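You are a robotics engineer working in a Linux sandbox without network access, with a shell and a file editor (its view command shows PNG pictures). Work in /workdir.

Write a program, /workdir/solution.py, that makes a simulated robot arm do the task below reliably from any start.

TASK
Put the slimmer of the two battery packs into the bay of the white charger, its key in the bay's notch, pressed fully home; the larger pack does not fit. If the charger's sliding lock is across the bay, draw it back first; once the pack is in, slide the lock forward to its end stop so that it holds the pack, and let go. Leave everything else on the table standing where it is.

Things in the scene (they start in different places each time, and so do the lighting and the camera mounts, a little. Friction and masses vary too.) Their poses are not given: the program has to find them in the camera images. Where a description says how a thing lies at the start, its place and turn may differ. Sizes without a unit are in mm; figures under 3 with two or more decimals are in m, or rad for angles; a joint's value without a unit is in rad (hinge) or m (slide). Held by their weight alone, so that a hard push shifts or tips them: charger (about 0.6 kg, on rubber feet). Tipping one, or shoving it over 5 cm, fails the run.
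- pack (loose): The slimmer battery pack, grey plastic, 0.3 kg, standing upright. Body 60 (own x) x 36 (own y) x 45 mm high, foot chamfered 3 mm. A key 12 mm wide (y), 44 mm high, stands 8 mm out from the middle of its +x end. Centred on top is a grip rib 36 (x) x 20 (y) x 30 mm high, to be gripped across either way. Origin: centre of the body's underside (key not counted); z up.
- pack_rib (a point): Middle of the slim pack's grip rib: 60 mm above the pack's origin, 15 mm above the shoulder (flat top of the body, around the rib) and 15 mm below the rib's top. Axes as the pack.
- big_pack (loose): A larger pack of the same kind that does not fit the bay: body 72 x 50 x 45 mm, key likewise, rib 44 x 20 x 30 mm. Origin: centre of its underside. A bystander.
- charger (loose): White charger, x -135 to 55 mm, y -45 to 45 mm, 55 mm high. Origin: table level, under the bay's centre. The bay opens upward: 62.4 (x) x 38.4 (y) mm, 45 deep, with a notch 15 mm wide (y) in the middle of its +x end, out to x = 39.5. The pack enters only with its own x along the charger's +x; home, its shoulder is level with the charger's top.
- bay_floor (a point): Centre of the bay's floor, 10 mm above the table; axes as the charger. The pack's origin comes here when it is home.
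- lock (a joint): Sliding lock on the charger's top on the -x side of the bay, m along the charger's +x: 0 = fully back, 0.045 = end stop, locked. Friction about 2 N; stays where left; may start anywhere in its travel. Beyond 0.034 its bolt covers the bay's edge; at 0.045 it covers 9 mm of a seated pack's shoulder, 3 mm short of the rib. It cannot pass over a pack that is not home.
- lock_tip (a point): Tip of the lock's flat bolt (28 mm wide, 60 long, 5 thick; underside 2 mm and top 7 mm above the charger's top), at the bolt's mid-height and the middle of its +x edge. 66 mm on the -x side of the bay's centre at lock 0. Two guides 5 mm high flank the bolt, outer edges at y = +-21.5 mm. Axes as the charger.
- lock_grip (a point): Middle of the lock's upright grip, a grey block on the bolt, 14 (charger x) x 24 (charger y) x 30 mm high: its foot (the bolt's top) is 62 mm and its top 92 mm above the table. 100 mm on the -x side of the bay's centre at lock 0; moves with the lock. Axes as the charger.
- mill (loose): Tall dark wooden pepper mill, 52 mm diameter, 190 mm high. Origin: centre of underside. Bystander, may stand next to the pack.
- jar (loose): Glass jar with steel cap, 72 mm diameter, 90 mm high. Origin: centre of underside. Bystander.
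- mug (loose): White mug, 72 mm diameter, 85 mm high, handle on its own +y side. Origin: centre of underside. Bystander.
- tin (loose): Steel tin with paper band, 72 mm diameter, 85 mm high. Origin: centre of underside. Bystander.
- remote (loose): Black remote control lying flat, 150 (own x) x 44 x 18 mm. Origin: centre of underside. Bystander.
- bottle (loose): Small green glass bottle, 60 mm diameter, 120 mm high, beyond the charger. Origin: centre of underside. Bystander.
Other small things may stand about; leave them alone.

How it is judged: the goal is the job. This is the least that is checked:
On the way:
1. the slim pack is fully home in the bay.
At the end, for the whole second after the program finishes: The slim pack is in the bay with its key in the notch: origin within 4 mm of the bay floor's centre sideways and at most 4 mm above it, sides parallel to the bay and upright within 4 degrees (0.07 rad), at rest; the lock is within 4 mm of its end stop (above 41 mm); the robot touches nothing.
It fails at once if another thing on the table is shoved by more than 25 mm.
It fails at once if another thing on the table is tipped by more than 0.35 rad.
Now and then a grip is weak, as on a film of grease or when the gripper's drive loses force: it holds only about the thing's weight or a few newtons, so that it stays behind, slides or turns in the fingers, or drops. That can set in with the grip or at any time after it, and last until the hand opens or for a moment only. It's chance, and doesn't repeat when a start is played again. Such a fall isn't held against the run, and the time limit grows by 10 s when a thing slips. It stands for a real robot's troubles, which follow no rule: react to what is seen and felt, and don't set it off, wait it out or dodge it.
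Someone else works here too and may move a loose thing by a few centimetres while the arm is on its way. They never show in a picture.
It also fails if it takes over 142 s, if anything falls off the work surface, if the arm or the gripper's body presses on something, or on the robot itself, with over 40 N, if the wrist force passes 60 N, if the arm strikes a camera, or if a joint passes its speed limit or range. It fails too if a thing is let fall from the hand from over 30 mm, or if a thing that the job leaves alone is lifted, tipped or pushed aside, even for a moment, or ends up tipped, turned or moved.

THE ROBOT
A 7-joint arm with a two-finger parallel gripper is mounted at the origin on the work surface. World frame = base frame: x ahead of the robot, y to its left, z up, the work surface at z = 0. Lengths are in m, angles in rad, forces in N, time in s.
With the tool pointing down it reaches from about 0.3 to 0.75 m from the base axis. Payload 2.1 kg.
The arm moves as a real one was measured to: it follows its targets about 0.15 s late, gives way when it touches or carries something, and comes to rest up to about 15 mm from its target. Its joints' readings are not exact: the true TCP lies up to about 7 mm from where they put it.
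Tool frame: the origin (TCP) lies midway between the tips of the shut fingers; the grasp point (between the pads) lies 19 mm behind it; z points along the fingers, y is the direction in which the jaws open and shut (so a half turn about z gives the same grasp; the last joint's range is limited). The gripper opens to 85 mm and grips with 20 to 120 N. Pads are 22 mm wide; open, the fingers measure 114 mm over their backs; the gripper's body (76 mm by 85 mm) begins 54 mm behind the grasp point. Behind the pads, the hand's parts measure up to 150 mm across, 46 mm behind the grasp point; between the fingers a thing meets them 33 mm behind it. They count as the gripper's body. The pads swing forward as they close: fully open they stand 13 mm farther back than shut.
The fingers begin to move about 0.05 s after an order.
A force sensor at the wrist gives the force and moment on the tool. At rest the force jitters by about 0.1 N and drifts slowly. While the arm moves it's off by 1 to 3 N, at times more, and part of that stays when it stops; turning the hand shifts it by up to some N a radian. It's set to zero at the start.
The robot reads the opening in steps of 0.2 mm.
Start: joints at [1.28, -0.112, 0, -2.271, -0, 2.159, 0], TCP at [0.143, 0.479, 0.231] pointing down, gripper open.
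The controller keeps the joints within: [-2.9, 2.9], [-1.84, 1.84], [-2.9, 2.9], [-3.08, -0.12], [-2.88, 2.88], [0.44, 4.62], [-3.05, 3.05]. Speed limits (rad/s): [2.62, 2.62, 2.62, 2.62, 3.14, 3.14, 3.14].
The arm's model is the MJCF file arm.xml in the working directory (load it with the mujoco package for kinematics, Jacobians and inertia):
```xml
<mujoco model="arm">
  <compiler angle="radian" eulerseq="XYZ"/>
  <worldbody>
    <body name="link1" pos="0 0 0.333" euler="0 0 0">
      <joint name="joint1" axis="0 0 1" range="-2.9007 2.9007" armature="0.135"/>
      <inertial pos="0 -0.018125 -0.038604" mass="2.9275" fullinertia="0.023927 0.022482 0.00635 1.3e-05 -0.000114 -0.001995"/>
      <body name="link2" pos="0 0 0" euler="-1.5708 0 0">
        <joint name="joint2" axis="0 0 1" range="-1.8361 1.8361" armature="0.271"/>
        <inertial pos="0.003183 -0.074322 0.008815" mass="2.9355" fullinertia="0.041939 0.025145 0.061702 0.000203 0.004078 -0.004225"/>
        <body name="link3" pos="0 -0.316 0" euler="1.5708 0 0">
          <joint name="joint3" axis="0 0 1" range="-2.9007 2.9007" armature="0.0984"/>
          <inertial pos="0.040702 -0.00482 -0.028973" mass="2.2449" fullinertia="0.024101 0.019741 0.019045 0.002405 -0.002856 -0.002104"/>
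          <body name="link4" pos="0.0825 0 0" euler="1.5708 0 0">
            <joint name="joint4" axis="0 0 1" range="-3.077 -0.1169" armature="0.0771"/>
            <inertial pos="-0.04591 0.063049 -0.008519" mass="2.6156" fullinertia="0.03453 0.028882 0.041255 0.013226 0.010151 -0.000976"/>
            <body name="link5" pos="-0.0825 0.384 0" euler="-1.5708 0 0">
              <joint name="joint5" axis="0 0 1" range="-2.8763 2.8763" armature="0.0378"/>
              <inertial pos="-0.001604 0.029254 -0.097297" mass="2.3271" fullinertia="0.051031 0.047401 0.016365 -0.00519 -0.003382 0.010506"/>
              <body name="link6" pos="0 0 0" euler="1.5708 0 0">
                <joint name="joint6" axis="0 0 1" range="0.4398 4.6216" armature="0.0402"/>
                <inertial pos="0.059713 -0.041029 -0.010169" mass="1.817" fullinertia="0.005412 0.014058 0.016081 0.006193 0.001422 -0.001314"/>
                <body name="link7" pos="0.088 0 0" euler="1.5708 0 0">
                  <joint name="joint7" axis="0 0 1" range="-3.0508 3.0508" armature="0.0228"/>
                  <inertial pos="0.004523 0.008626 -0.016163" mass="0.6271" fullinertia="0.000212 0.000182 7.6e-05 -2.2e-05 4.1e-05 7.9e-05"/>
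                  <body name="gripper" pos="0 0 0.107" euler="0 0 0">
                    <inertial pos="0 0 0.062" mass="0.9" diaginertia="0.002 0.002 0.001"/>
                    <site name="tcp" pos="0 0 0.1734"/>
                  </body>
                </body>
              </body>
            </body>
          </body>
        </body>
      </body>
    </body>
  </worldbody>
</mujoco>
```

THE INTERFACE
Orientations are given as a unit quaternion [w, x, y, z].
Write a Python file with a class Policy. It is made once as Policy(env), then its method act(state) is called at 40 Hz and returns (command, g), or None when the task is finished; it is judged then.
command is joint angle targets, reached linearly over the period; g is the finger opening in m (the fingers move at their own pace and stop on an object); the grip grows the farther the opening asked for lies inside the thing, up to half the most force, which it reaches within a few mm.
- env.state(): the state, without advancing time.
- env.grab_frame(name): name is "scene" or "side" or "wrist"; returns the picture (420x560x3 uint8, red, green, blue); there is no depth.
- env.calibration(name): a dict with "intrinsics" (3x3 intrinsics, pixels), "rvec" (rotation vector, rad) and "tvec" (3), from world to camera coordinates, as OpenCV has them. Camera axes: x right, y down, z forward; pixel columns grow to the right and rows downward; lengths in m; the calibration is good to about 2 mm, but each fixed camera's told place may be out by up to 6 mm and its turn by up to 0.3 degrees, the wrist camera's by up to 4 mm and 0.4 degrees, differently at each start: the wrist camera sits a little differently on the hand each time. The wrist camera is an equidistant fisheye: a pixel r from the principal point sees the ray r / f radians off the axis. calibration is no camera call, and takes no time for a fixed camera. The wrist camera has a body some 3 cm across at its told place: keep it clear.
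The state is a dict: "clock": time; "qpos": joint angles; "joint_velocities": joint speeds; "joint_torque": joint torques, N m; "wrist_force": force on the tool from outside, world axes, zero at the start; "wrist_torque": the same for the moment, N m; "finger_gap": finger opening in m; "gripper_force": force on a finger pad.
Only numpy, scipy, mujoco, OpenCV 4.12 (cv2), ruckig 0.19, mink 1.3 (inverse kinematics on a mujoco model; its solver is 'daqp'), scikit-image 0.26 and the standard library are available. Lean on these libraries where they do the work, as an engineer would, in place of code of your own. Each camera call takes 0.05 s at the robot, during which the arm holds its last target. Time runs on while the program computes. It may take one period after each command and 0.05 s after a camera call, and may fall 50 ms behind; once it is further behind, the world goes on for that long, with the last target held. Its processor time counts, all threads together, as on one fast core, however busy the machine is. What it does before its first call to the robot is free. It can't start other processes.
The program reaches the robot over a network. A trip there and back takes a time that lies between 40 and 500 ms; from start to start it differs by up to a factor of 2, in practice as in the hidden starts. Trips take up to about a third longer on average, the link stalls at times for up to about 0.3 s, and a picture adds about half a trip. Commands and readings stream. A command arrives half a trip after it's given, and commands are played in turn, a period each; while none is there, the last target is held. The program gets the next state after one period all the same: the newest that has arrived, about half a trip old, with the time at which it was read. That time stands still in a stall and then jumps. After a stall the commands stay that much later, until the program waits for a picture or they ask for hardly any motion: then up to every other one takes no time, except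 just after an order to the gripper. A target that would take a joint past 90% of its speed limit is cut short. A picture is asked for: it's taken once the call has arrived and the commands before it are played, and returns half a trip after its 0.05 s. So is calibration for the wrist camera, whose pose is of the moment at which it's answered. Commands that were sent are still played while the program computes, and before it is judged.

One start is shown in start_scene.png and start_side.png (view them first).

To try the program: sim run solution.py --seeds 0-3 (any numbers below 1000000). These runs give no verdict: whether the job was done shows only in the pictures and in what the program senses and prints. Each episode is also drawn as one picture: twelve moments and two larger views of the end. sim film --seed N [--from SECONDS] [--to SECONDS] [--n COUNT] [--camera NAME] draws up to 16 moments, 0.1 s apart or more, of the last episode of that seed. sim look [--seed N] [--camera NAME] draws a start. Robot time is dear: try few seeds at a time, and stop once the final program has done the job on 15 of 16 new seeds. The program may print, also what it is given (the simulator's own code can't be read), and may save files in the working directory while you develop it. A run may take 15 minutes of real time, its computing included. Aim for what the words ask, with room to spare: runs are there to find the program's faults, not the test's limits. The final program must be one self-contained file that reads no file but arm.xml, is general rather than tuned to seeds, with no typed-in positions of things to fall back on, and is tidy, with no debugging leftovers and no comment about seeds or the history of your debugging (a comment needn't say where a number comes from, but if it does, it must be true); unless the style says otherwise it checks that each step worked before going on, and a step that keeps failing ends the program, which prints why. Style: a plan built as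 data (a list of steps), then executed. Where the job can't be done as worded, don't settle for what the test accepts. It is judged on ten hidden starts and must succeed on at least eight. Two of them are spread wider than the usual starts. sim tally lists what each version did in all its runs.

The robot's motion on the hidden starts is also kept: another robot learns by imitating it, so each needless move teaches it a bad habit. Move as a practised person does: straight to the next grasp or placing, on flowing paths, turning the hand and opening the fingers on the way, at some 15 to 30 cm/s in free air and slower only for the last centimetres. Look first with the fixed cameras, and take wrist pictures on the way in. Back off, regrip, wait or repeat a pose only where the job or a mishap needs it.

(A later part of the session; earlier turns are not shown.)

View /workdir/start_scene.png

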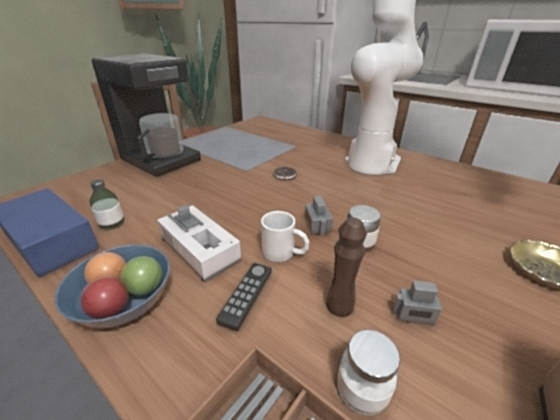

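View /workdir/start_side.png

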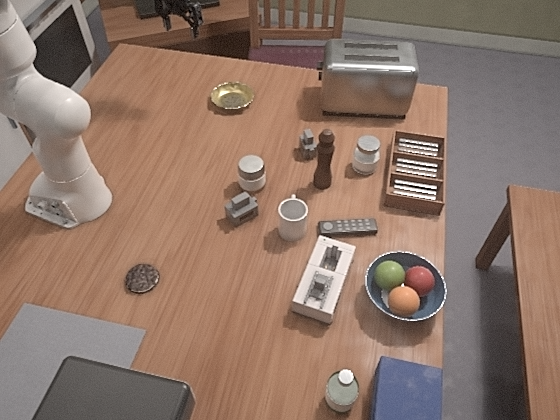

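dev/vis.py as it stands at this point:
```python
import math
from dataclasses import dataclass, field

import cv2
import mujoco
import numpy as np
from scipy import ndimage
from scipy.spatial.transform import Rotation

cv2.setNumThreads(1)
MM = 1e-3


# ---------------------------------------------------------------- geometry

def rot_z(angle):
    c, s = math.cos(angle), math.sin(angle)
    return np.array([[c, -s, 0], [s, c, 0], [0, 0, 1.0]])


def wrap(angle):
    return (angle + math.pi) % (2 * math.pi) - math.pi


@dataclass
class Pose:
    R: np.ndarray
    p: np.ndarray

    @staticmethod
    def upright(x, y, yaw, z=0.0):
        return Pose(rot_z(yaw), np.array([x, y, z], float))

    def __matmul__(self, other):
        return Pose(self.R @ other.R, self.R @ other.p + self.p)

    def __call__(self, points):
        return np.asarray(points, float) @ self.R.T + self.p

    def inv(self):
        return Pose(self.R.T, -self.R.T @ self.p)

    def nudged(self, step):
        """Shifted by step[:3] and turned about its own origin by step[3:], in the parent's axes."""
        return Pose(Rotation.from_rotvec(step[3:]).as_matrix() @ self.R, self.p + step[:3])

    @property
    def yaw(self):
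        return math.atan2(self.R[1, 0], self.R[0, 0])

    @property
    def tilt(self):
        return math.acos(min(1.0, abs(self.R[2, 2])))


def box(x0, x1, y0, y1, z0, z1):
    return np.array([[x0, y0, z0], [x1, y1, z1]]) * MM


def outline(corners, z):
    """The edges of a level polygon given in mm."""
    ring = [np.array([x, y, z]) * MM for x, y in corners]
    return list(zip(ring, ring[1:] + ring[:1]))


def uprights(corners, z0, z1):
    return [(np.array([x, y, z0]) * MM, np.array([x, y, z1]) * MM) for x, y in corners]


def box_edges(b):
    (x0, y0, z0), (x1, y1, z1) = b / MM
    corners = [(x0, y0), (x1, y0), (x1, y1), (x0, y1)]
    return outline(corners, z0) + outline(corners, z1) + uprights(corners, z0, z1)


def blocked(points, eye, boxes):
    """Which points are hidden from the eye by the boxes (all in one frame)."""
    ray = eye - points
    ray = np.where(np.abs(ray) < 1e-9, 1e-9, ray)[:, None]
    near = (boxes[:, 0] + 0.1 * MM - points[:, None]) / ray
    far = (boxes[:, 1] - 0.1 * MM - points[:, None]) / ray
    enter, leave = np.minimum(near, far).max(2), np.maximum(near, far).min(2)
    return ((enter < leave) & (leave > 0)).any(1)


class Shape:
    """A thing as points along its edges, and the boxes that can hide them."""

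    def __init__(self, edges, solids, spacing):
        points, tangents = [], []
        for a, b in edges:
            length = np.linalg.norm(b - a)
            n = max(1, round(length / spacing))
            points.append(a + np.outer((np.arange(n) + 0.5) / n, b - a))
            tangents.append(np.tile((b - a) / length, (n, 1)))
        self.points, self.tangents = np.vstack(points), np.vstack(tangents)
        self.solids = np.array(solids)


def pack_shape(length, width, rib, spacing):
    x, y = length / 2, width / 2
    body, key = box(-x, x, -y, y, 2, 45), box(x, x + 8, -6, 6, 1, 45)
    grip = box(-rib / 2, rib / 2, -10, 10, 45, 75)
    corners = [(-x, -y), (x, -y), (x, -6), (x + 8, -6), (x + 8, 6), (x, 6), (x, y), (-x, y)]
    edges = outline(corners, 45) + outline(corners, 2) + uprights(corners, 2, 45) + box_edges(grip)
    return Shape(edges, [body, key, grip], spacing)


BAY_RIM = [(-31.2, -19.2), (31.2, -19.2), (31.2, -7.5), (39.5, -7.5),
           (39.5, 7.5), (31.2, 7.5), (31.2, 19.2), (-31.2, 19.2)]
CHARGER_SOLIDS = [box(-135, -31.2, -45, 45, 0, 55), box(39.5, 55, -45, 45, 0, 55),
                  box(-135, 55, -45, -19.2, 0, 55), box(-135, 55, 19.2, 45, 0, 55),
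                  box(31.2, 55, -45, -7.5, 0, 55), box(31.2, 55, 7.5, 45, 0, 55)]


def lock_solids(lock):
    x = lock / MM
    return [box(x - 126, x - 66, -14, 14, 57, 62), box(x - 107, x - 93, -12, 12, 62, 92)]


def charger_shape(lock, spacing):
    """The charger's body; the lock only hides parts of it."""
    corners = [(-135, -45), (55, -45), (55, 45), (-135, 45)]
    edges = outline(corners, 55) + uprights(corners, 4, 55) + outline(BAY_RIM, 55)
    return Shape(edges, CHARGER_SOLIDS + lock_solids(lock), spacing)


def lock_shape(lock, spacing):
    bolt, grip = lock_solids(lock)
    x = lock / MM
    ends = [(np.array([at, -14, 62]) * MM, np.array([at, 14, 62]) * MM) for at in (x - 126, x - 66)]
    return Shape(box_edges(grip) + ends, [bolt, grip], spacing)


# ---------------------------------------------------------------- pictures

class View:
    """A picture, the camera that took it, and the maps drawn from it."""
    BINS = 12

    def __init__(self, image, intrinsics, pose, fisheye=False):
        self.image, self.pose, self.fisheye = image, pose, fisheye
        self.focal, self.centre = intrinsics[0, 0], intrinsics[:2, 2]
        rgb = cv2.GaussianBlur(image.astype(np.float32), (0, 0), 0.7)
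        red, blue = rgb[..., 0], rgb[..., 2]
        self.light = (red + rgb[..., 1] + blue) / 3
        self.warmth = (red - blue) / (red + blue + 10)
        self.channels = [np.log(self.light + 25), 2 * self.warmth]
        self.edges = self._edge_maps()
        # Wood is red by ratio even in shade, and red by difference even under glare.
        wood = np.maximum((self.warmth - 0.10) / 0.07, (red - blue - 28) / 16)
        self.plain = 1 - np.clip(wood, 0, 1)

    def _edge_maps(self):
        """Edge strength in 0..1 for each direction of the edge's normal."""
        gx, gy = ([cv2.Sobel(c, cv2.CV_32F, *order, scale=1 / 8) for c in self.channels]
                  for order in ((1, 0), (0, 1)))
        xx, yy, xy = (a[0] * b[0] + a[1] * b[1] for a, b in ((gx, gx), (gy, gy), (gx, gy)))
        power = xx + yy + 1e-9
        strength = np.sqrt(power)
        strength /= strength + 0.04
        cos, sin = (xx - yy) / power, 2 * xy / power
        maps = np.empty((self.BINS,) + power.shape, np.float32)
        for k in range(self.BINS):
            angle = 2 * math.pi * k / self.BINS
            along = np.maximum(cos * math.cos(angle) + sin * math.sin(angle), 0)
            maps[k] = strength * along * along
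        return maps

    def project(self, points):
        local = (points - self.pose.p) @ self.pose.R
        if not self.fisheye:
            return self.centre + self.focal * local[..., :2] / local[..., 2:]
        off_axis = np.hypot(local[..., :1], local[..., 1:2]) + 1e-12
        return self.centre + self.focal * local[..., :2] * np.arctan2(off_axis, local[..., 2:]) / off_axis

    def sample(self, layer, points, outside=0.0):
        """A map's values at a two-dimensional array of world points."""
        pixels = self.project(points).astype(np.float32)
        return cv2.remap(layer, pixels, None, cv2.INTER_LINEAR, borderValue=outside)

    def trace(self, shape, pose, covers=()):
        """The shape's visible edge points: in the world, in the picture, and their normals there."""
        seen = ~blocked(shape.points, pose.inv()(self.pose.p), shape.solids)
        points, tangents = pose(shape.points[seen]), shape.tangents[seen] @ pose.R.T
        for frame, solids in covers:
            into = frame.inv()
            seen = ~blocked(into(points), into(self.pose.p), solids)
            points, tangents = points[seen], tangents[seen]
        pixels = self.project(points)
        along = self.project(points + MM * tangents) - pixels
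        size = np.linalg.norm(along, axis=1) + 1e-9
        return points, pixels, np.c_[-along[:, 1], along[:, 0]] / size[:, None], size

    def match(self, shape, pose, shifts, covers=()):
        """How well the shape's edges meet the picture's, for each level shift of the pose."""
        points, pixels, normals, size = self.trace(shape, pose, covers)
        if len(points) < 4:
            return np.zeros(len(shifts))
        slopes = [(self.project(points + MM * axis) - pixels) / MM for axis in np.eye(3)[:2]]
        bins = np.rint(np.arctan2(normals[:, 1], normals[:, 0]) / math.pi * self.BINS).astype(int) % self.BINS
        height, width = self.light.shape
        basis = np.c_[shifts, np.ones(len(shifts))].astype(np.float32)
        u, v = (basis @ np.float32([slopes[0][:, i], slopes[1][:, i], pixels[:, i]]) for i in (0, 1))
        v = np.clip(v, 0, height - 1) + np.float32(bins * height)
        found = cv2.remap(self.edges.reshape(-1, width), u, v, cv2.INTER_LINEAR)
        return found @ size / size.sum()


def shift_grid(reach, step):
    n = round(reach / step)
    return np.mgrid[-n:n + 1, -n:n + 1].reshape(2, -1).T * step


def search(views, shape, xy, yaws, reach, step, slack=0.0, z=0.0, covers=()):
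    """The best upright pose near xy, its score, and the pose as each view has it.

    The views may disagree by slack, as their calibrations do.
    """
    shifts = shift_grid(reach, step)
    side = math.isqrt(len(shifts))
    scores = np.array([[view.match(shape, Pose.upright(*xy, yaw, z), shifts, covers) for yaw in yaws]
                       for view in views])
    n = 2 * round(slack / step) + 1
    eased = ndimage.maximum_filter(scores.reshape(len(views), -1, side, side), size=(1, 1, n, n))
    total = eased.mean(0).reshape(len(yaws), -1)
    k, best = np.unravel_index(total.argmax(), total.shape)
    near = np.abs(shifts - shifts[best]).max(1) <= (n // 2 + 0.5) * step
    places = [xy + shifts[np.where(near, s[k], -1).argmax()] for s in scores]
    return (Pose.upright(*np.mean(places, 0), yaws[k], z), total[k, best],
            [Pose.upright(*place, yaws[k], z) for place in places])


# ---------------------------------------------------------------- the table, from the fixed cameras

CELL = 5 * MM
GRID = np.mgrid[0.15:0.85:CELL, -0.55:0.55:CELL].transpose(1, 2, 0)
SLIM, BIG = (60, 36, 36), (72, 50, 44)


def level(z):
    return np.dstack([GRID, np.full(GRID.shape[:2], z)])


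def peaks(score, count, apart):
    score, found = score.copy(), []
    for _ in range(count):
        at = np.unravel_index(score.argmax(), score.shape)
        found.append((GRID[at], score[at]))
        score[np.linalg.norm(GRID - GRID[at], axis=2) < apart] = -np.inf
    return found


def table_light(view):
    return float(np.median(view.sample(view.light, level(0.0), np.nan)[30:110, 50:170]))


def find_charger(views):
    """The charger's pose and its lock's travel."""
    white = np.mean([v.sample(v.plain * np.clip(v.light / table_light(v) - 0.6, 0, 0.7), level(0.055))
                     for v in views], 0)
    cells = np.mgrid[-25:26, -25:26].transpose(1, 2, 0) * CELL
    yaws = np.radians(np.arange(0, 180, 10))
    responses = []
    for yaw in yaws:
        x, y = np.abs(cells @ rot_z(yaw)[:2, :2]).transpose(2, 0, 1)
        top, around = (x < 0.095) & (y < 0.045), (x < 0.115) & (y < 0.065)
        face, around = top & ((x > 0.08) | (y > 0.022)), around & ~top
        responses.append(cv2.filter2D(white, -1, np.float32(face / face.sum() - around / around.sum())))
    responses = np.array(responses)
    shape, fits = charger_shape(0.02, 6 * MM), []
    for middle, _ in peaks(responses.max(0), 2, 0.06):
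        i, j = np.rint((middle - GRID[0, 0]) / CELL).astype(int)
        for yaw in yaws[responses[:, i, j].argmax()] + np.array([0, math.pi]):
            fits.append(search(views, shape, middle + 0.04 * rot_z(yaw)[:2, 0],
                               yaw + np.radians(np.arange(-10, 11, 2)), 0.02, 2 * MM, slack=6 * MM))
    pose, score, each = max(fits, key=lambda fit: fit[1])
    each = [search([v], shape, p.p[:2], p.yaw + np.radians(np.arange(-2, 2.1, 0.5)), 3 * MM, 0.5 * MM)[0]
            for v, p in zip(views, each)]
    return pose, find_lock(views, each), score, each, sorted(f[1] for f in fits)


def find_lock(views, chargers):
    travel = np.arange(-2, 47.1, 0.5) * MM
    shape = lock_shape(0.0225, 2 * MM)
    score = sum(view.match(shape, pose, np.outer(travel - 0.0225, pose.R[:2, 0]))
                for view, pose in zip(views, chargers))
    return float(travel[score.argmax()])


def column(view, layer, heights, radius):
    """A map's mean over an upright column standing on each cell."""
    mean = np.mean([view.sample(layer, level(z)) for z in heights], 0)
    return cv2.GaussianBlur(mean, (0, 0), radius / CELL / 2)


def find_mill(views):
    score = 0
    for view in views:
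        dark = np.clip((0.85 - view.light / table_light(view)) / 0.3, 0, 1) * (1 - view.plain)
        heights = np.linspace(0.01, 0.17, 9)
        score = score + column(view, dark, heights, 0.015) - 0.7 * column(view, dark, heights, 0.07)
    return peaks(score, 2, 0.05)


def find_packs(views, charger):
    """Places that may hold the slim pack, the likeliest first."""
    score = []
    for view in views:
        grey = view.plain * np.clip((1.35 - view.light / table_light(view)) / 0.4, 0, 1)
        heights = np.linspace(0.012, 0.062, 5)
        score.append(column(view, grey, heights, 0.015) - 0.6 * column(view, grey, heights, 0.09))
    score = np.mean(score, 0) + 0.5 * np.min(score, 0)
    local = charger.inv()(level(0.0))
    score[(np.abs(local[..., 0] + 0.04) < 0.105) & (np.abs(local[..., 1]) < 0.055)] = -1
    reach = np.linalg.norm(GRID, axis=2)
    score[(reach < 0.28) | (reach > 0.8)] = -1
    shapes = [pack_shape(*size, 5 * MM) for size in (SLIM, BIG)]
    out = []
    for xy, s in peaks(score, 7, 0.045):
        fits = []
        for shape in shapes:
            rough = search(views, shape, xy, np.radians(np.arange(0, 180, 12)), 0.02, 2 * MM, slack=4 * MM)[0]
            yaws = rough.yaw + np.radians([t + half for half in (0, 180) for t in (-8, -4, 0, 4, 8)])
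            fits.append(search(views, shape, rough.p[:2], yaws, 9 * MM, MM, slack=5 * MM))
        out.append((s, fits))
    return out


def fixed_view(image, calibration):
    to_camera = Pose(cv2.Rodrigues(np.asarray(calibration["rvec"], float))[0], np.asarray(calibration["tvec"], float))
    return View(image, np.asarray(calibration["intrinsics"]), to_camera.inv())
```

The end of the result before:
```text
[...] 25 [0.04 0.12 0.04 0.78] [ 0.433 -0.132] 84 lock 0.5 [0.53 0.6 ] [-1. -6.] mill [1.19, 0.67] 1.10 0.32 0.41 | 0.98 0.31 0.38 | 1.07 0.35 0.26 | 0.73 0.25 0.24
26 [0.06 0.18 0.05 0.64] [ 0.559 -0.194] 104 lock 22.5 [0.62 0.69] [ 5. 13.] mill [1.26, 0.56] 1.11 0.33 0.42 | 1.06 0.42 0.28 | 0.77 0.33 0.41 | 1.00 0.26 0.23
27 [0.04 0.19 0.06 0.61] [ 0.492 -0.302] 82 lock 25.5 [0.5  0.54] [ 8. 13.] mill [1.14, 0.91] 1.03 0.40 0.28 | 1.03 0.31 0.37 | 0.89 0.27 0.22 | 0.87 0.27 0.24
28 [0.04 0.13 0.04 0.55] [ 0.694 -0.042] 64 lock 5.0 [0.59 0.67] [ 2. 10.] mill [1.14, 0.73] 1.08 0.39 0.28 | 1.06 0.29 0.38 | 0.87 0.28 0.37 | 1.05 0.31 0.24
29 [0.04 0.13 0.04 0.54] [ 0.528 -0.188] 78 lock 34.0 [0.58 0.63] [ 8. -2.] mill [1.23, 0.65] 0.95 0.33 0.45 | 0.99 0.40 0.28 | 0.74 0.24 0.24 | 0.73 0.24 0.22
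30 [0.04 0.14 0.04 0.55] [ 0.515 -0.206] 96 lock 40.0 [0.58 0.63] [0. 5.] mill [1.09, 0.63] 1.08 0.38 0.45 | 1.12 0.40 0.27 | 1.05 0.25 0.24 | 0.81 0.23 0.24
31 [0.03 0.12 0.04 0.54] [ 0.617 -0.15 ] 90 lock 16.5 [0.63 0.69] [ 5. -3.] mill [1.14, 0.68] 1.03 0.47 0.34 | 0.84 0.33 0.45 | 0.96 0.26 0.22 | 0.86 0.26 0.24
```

```bash
cd /workdir; python - <<'E'
s=open('dev/vis.py').read()
a=s.index("    shapes = [pack_shape(*size, 5 * MM)"); b=s.index("def fixed_view")
s=s[:a]+'''    shapes = [pack_shape(*size, 6 * MM) for size in (SLIM, BIG)]
    found = []
    for xy, _ in peaks(score, 6, 0.05):
        rough = [search(views, shape, xy, np.radians(np.arange(0, 180, 15)), 0.02, 2.5 * MM, slack=5 * MM)
                 for shape in shapes]
        found.append(rough)
    found.sort(key=lambda fits: -max(fit[1] for fit in fits))
    out = []
    for rough in found:
        best = max(rough, key=lambda fit: fit[1])[0]
        if len(out) == 3 or any(np.linalg.norm(best.p - f[1][0][0].p) < 0.04 for f in out):
            continue
        turns = np.radians([t + half for half in (0, 180) for t in (-8, -4, 0, 4, 8)])
        out.append((0, [search(views, shape, pose.p[:2], pose.yaw + turns, 10 * MM, MM, slack=6 * MM)
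                        for shape, (pose, _, _) in zip(shapes, rough)]))
    return out


'''+s[b:]
open('dev/vis.py','w').write(s)
E
OMP_NUM_THREADS=1 python dev/t1.py | sed 's/ \[[^]]*\] [0-9]* lock.*mill//'
```

View /workdir/dev/o0.png

View /workdir/dev/o2.png

```text
0 [0.07 0.13 0.04 0.34] [1.32, 0.62] 0.00 0.38 0.52 | 0.00 0.40 0.30 | 0.00 0.30 0.29
1 [0.08 0.18 0.06 0.32] [1.27, 0.58] 0.00 0.34 0.43 | 0.00 0.37 0.29 | 0.00 0.30 0.28
2 [0.05 0.17 0.05 0.32] [1.18, 0.74] 0.00 0.40 0.30 | 0.00 0.30 0.38 | 0.00 0.25 0.23
3 [0.04 0.13 0.04 0.25] [1.37, 0.8] 0.00 0.38 0.49 | 0.00 0.43 0.29 | 0.00 0.24 0.24
4 [0.03 0.12 0.04 0.24] [1.3, 0.73] 0.00 0.43 0.29 | 0.00 0.33 0.36 | 0.00 0.26 0.23
5 [0.04 0.12 0.04 0.26] [1.33, 0.79] 0.00 0.41 0.52 | 0.00 0.33 0.25 | 0.00 0.27 0.25
6 [0.03 0.13 0.03 0.31] [1.13, 0.76] 0.00 0.38 0.28 | 0.00 0.31 0.38 | 0.00 0.23 0.23
7 [0.04 0.12 0.05 0.33] [1.33, 0.64] 0.00 0.39 0.47 | 0.00 0.44 0.34 | 0.00 0.26 0.24
8 [0.05 0.13 0.04 0.27] [1.34, 0.6] 0.00 0.38 0.48 | 0.00 0.35 0.28 | 0.00 0.26 0.25
9 [0.03 0.14 0.04 0.25] [1.16, 0.76] 0.00 0.35 0.48 | 0.00 0.34 0.26 | 0.00 0.27 0.24
10 [0.03 0.14 0.04 0.25] [1.34, 0.58] 0.00 0.39 0.48 | 0.00 0.39 0.27 | 0.00 0.22 0.21
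11 [0.04 0.12 0.04 0.23] [1.28, 0.73] 0.00 0.30 0.41 | 0.00 0.37 0.29 | 0.00 0.28 0.24
12 [0.04 0.12 0.04 0.25] [1.12, 0.64] 0.00 0.36 0.42 | 0.00 0.40 0.32 | 0.00 0.27 0.23
13 [0.03 0.12 0.04 0.24] [1.35, 0.73] 0.00 0.41 0.52 | 0.00 0.43 0.35 | 0.00 0.24 0.25
14 [0.04 0.12 0.04 0.28] [1.11, 0.75] 0.00 0.33 0.43 | 0.00 0.37 0.29 | 0.00 0.27 0.24
15 [0.03 0.18 0.05 0.33] [1.3, 0.58] 0.00 0.32 0.39 | 0.00 0.39 0.27 | 0.00 0.26 0.27
16 [0.04 0.14 0.04 0.26] [1.26, 0.64] 0.00 0.33 0.41 | 0.00 0.34 0.24 | 0.00 0.27 0.24
17 [0.03 0.12 0.04 0.28] [1.28, 0.75] 0.00 0.35 0.44 | 0.00 0.39 0.30 | 0.00 0.27 0.24
18 [0.04 0.14 0.04 0.33] [1.24, 0.57] 0.00 0.34 0.41 | 0.00 0.39 0.30 | 0.00 0.27 0.26
19 [0.04 0.13 0.04 0.4 ] [1.28, 0.54] 0.00 0.34 0.43 | 0.00 0.41 0.30 | 0.00 0.24 0.23
20 [0.04 0.19 0.05 0.23] [1.15, 0.83] 0.00 0.42 0.28 | 0.00 0.28 0.37 | 0.00 0.27 0.23
21 [0.03 0.13 0.04 0.37] [1.26, 0.69] 0.00 0.33 0.43 | 0.00 0.37 0.28 | 0.00 0.26 0.24
22 [0.05 0.2  0.06 0.42] [1.0, 0.54] 0.00 0.32 0.39 | 0.00 0.32 0.24 | 0.00 0.24 0.20
23 [0.06 0.13 0.04 0.31] [1.18, 0.65] 0.00 0.37 0.29 | 0.00 0.33 0.36 | 0.00 0.28 0.23
24 [0.03 0.12 0.05 0.31] [1.19, 0.7] 0.00 0.34 0.44 | 0.00 0.39 0.30 | 0.00 0.31 0.26
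25 [0.03 0.17 0.05 0.37] [1.19, 0.67] 0.00 0.32 0.42 | 0.00 0.36 0.26 | 0.00 0.24 0.22
26 [0.04 0.17 0.05 0.38] [1.26, 0.56] 0.00 0.33 0.43 | 0.00 0.42 0.28 | 0.00 0.26 0.23
27 [0.04 0.16 0.03 0.32] [1.14, 0.91] 0.00 0.41 0.28 | 0.00 0.32 0.37 | 0.00 0.27 0.23
28 [0.03 0.12 0.04 0.25] [1.14, 0.73] 0.00 0.39 0.28 | 0.00 0.29 0.38 | 0.00 0.30 0.24
29 [0.05 0.17 0.06 0.39] [1.23, 0.65] 0.00 0.34 0.46 | 0.00 0.41 0.29 | 0.00 0.24 0.24
30 [0.04 0.19 0.05 0.39] [1.09, 0.63] 0.00 0.40 0.45 | 0.00 0.40 0.27 | 0.00 0.25 0.24
31 [0.04 0.19 0.05 0.31] [1.14, 0.68] 0.00 0.47 0.35 | 0.00 0.34 0.46 | 0.00 0.27 0.23
```

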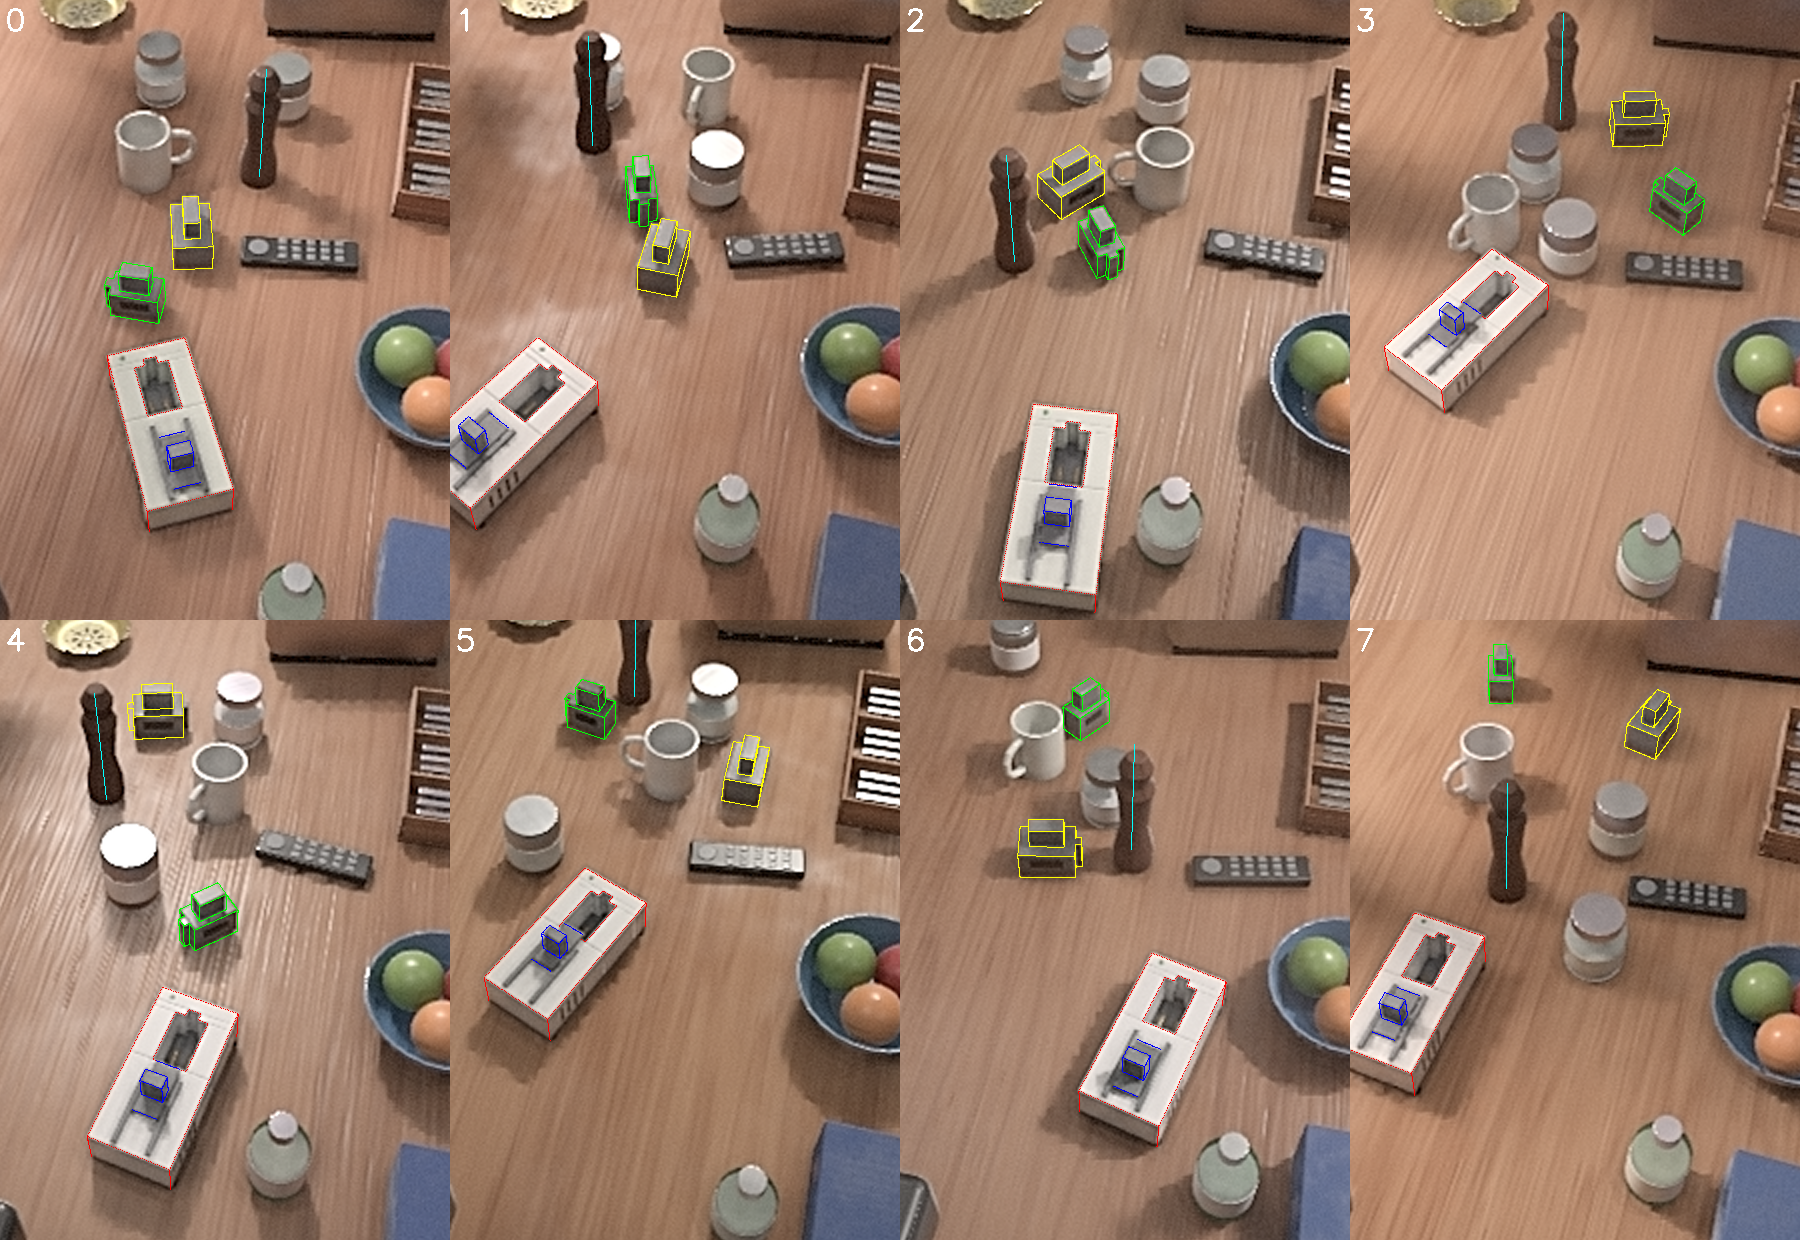

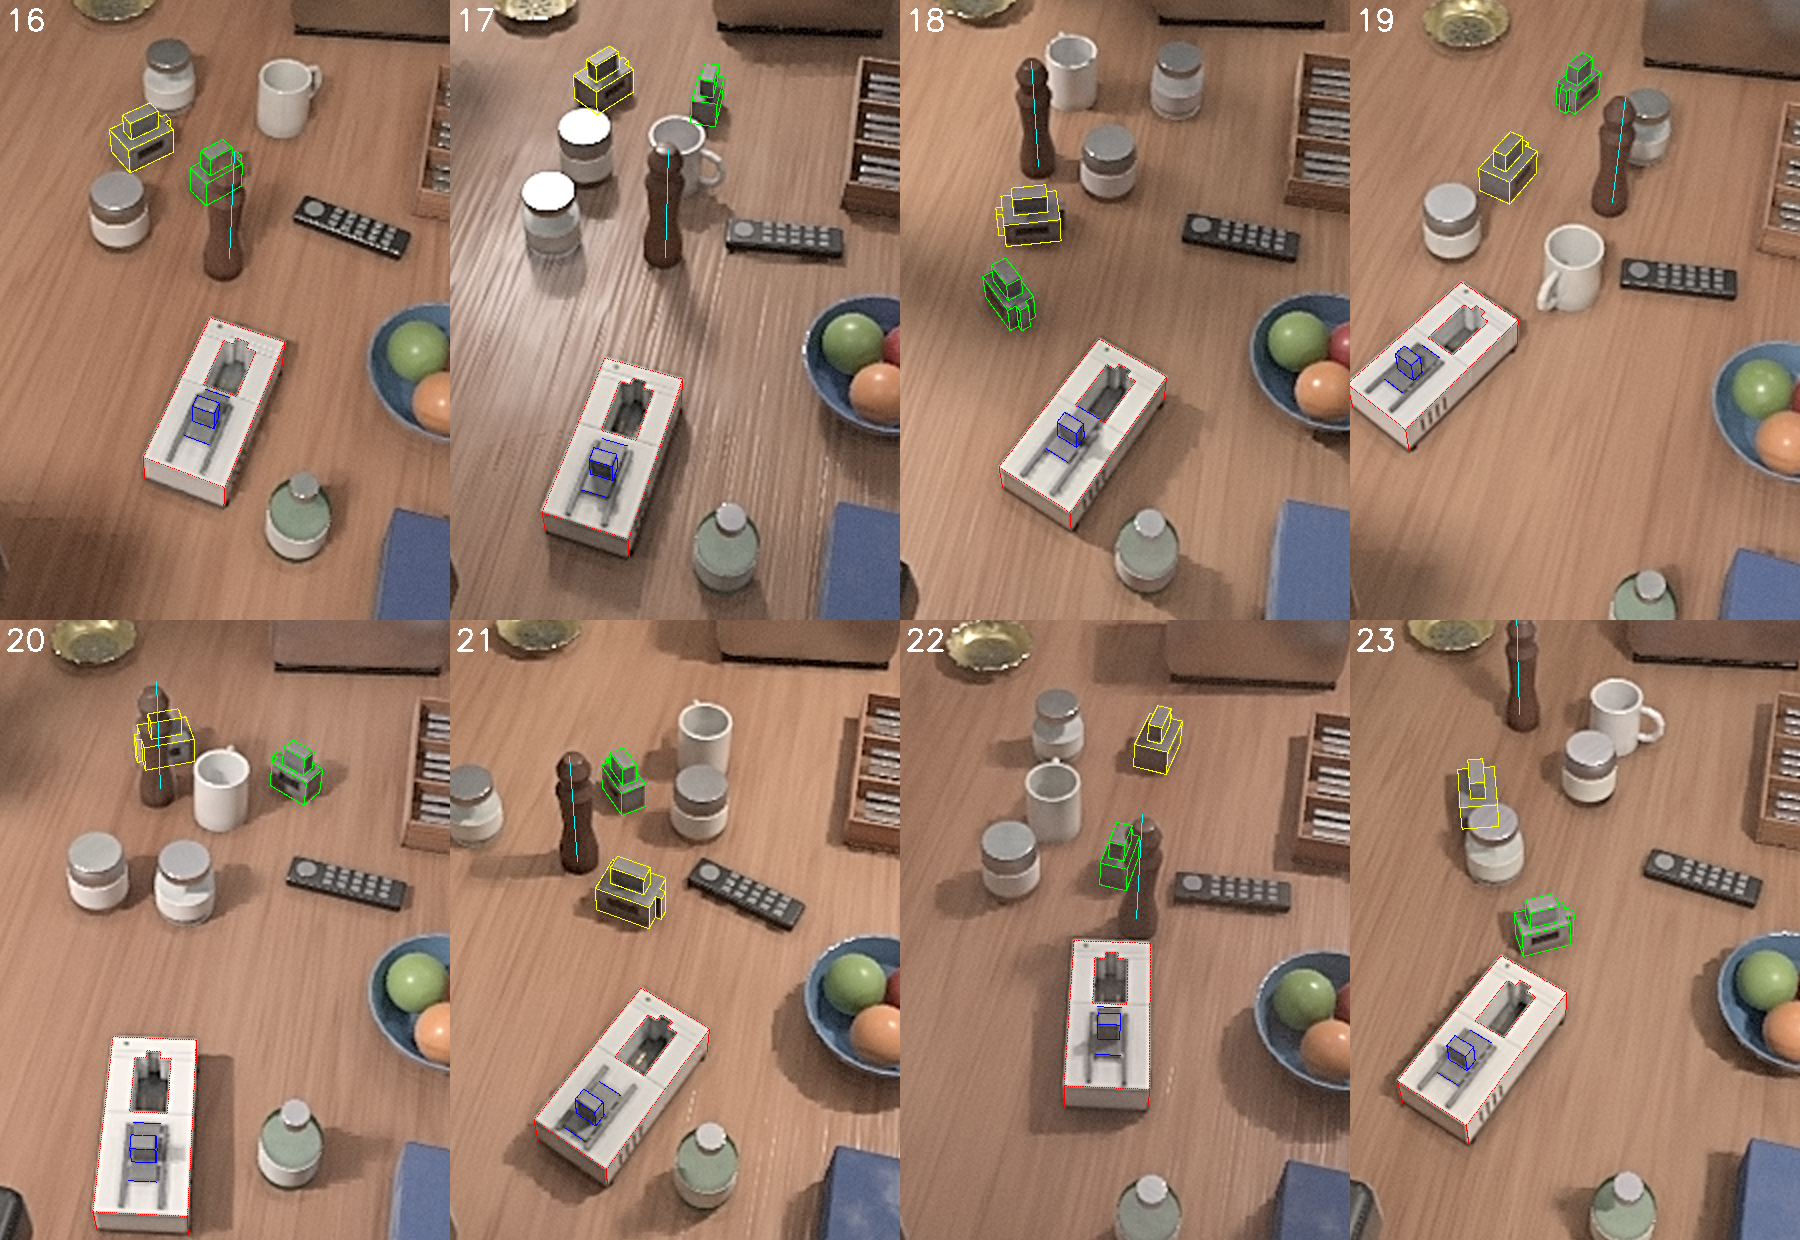

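```bash
cd /workdir; cat > dev/sysid_tail.py <<'E'

import mink, pickle
class Policy:
    def __init__(s, env):
        s.env=env; s.m=mujoco.MjModel.from_xml_path('arm.xml'); s.c=mink.Configuration(s.m)
        s.t=mink.FrameTask('tcp','site',1.0,0.5); s.post=mink.PostureTask(s.m,1e-2)
        s.st=env.state(); s.q=np.array(s.st['qpos']); s.c.update(s.q)
        s.log=[]; s.pics=[]; s.g=0.085; s.gen=s.run()
    def ik(s,p,yaw):
        R=rot_z(yaw)@np.diag([1,-1,-1.])
        s.t.set_target(mink.SE3.from_rotation_and_translation(mink.SO3.from_matrix(R),p))
        q=s.c.q.copy(); q[2]=0; s.post.set_target(q)
        for _ in range(3): s.c.integrate_inplace(mink.solve_ik(s.c,[s.t,s.post],1.0,'daqp',1e-6),1.0)
        return s.c.q.copy()
    def move(s,x,T,hold=0.8):
        x=np.array(x,float);x0=s.x.copy();n=int(T*40)
        for i in range(1,n+1):
            u=i/n; s.x=x0+(x-x0)*u**3*(10-15*u+6*u*u); s.q=s.ik(s.x[:3],s.x[3]); yield
        for i in range(int(hold*40)): yield
    def pic(s):
        a=s.env.state(); im=s.env.grab_frame('wrist'); b=s.env.state(); cal=s.env.calibration('wrist')
        s.pics.append((im,a,b,cal,s.env.state(),len(s.log)))
    def run(s):
        e=s.env
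        V=[fixed_view(e.grab_frame(n),e.calibration(n)) for n in('scene','side')]
        ch,lock,*_=find_charger(V);P=find_packs(V,ch);pk=max(P,key=lambda f:f[1][0][1]-max(0,f[1][1][1]-f[1][0][1])*3)[1][0][0]
        s.info=(ch.p,ch.yaw,lock,pk.p,pk.yaw);print(s.info,find_mill(V))
        s.pic()
        T=s.c.get_transform_frame_to_world('tcp','site');R=T.rotation().as_matrix()
        s.x=np.r_[T.translation(),math.atan2(R[1,0],R[0,0])]
        y=wrap(2*pk.yaw)/2
        yield from s.move([*pk.p[:2],.24,y],3.0)
        s.g=.05
        yield from s.move([*pk.p[:2],.125,y],1.0); s.pic()
        yield from s.move([*pk.p[:2],.15,y],.6,0); s.pic()
        yield from s.move([*pk.p[:2],.22,y],.8)
        yield from s.move([*ch.p[:2],.22,ch.yaw-math.pi],1.5)
        yield from s.move([*ch.p[:2],.14,ch.yaw-math.pi],1.0); s.pic()
        b=s.x.copy()
        for d in ([.005,0,0],[0,0,0],[0,.005,0],[0,0,0],[.02,0,0],[0,0,0],[0,.02,0],[0,0,0],[0,0,.04],[0,0,0]):
            yield from s.move(b+np.r_[d,0],.8,.5)
        yield from s.move(b+[0,0,.05,0],.8,0)
        yield from s.move([*ch.p[:2],.19,ch.yaw],2.5)
        yield from s.move([*ch.p[:2],.14,ch.yaw],2.5); s.pic()
        pickle.dump((s.log,s.pics,s.info),open('/workdir/dev/sysid.pkl','wb'))
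    def act(s,st):
        s.st=st
        try: next(s.gen)
        except StopIteration: return None
        s.log.append((st,s.q.copy(),s.g)); return s.q,s.g
E
cat dev/vis.py dev/sysid_tail.py > dev/sysid.py; time sim run dev/sysid.py --seeds 1; python - <<'E'
import pickle,cv2,numpy as np
L,P,I=pickle.load(open('/workdir/dev/sysid.pkl','rb'))
for p in P: print(p[1]['clock'],p[2]['clock'],p[4]['clock'],p[5])
r=[cv2.resize(p[0][...,::-1],None,fx=1.75,fy=1.75,interpolation=cv2.INTER_CUBIC) for p in P[1:]]
cv2.imwrite('/workdir/dev/a.png',np.vstack([np.hstack(r[:2]),np.hstack(r[2:])]))
print([l[0]['clock'] for l in L[:150]])
E
python -c "import matplotlib"
```

View /workdir/dev/a.png

```text
seed 1: ran (40.14 s, 0.34 s of it while the program computed)
  peaks (forces smoothed over 0.04 s; joint_speed as a share of its limit): {'wrist_N': 1.35, 'joint_speed': 0.69}
  printed:
    (array([ 0.557     , -0.18135898,  0.        ]), 2.0594885173533086, 0.0035, array([ 0.49725, -0.0445 ,  0.     ]), 3.141592653589793) [(array([0.605, 0.2  ]), np.float32(1.3245392)), (array([0.65 , 0.225]), np.float32(0.6234805))]
seed 1 drawn, picture: /workdir/pics/film_33_1.png
1 run
1.3417 1.9 2.3167 0
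7.9 8.5083 8.875 224
9.5083 10.175 10.5667 248
16.25 16.8667 17.25 476
37.6417 38.25 38.6417 1292
[0.0, 2.3417, 2.3667, 2.3917, 2.4083, 2.4333, 2.4583, 2.4833, 2.5083, 2.5167, 2.5417, 2.5667, 2.6083, 2.6333, 2.6583, 2.6833, 2.7167, 2.7417, 2.7667, 2.7917, 2.8, 2.825, 2.85, 2.8917, 2.9167, 2.925, 2.95, 2.975, 3.0, 3.025, 3.05, 3.075, 3.1083, 3.1333, 3.1667, 3.1917, 3.2083, 3.2333, 3.2583, 3.2833, 3.3083, 3.3333, 3.3583, 3.375, 3.4, 3.425, 3.45, 3.475, 3.5083, 3.5333, 3.55, 3.575, 3.6083, 3.6333, 3.6583, 3.6833, 3.7083, 3.7417, 3.7667, 3.7833, 3.8083, 3.8333, 3.85, 3.875, 3.9083, 3.9333, 3.9417, 3.9667, 3.9917, 4.0333, 4.0583, 4.075, 4.1, 4.125, 4.15, 4.175, 4.2, 4.225, 4.2583, 4.2833, 4.3, 4.325, 4.3667, 4.3917, 4.4083, 4.4333, 4.4583, 4.4833, 4.5083, 4.5333, 4.5583, 4.575, 4.6, 4.625, 4.65, 4.675, 4.6917, 4.7167, 4.7417, 4.7917, 4.8167, 4.8417, 4.8583, 4.8833, 4.9083, 4.9167, 4.9167, 4.9417, 4.9667, 5.0333, 5.05, 5.075, 5.1083, 5.1333, 5.15, 5.175, 5.2, 5.225, 5.25, 5.2917, 5.3167, 5.3167, 5.3417, 5.3667, 5.4083, 5.4333, 5.45, 5.475, 5.5, 5.525, 5.55, 5.575, 5.6083, 5.6333, 5.6583, 5.6833, 5.7083, 5.7333, 5.7583, 5.7833, 5.8083, 5.8333, 5.8583, 5.8833, 5.9167, 5.9417, 5.95, 5.9667, 5.9917, 6.025]

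real	0m58.691s
user	0m0.024s
sys	0m0.024s
Traceback (most recent call last):
  File "<string>", line 1, in <module>
    import matplotlib
ModuleNotFoundError: No module named 'matplotlib'
```

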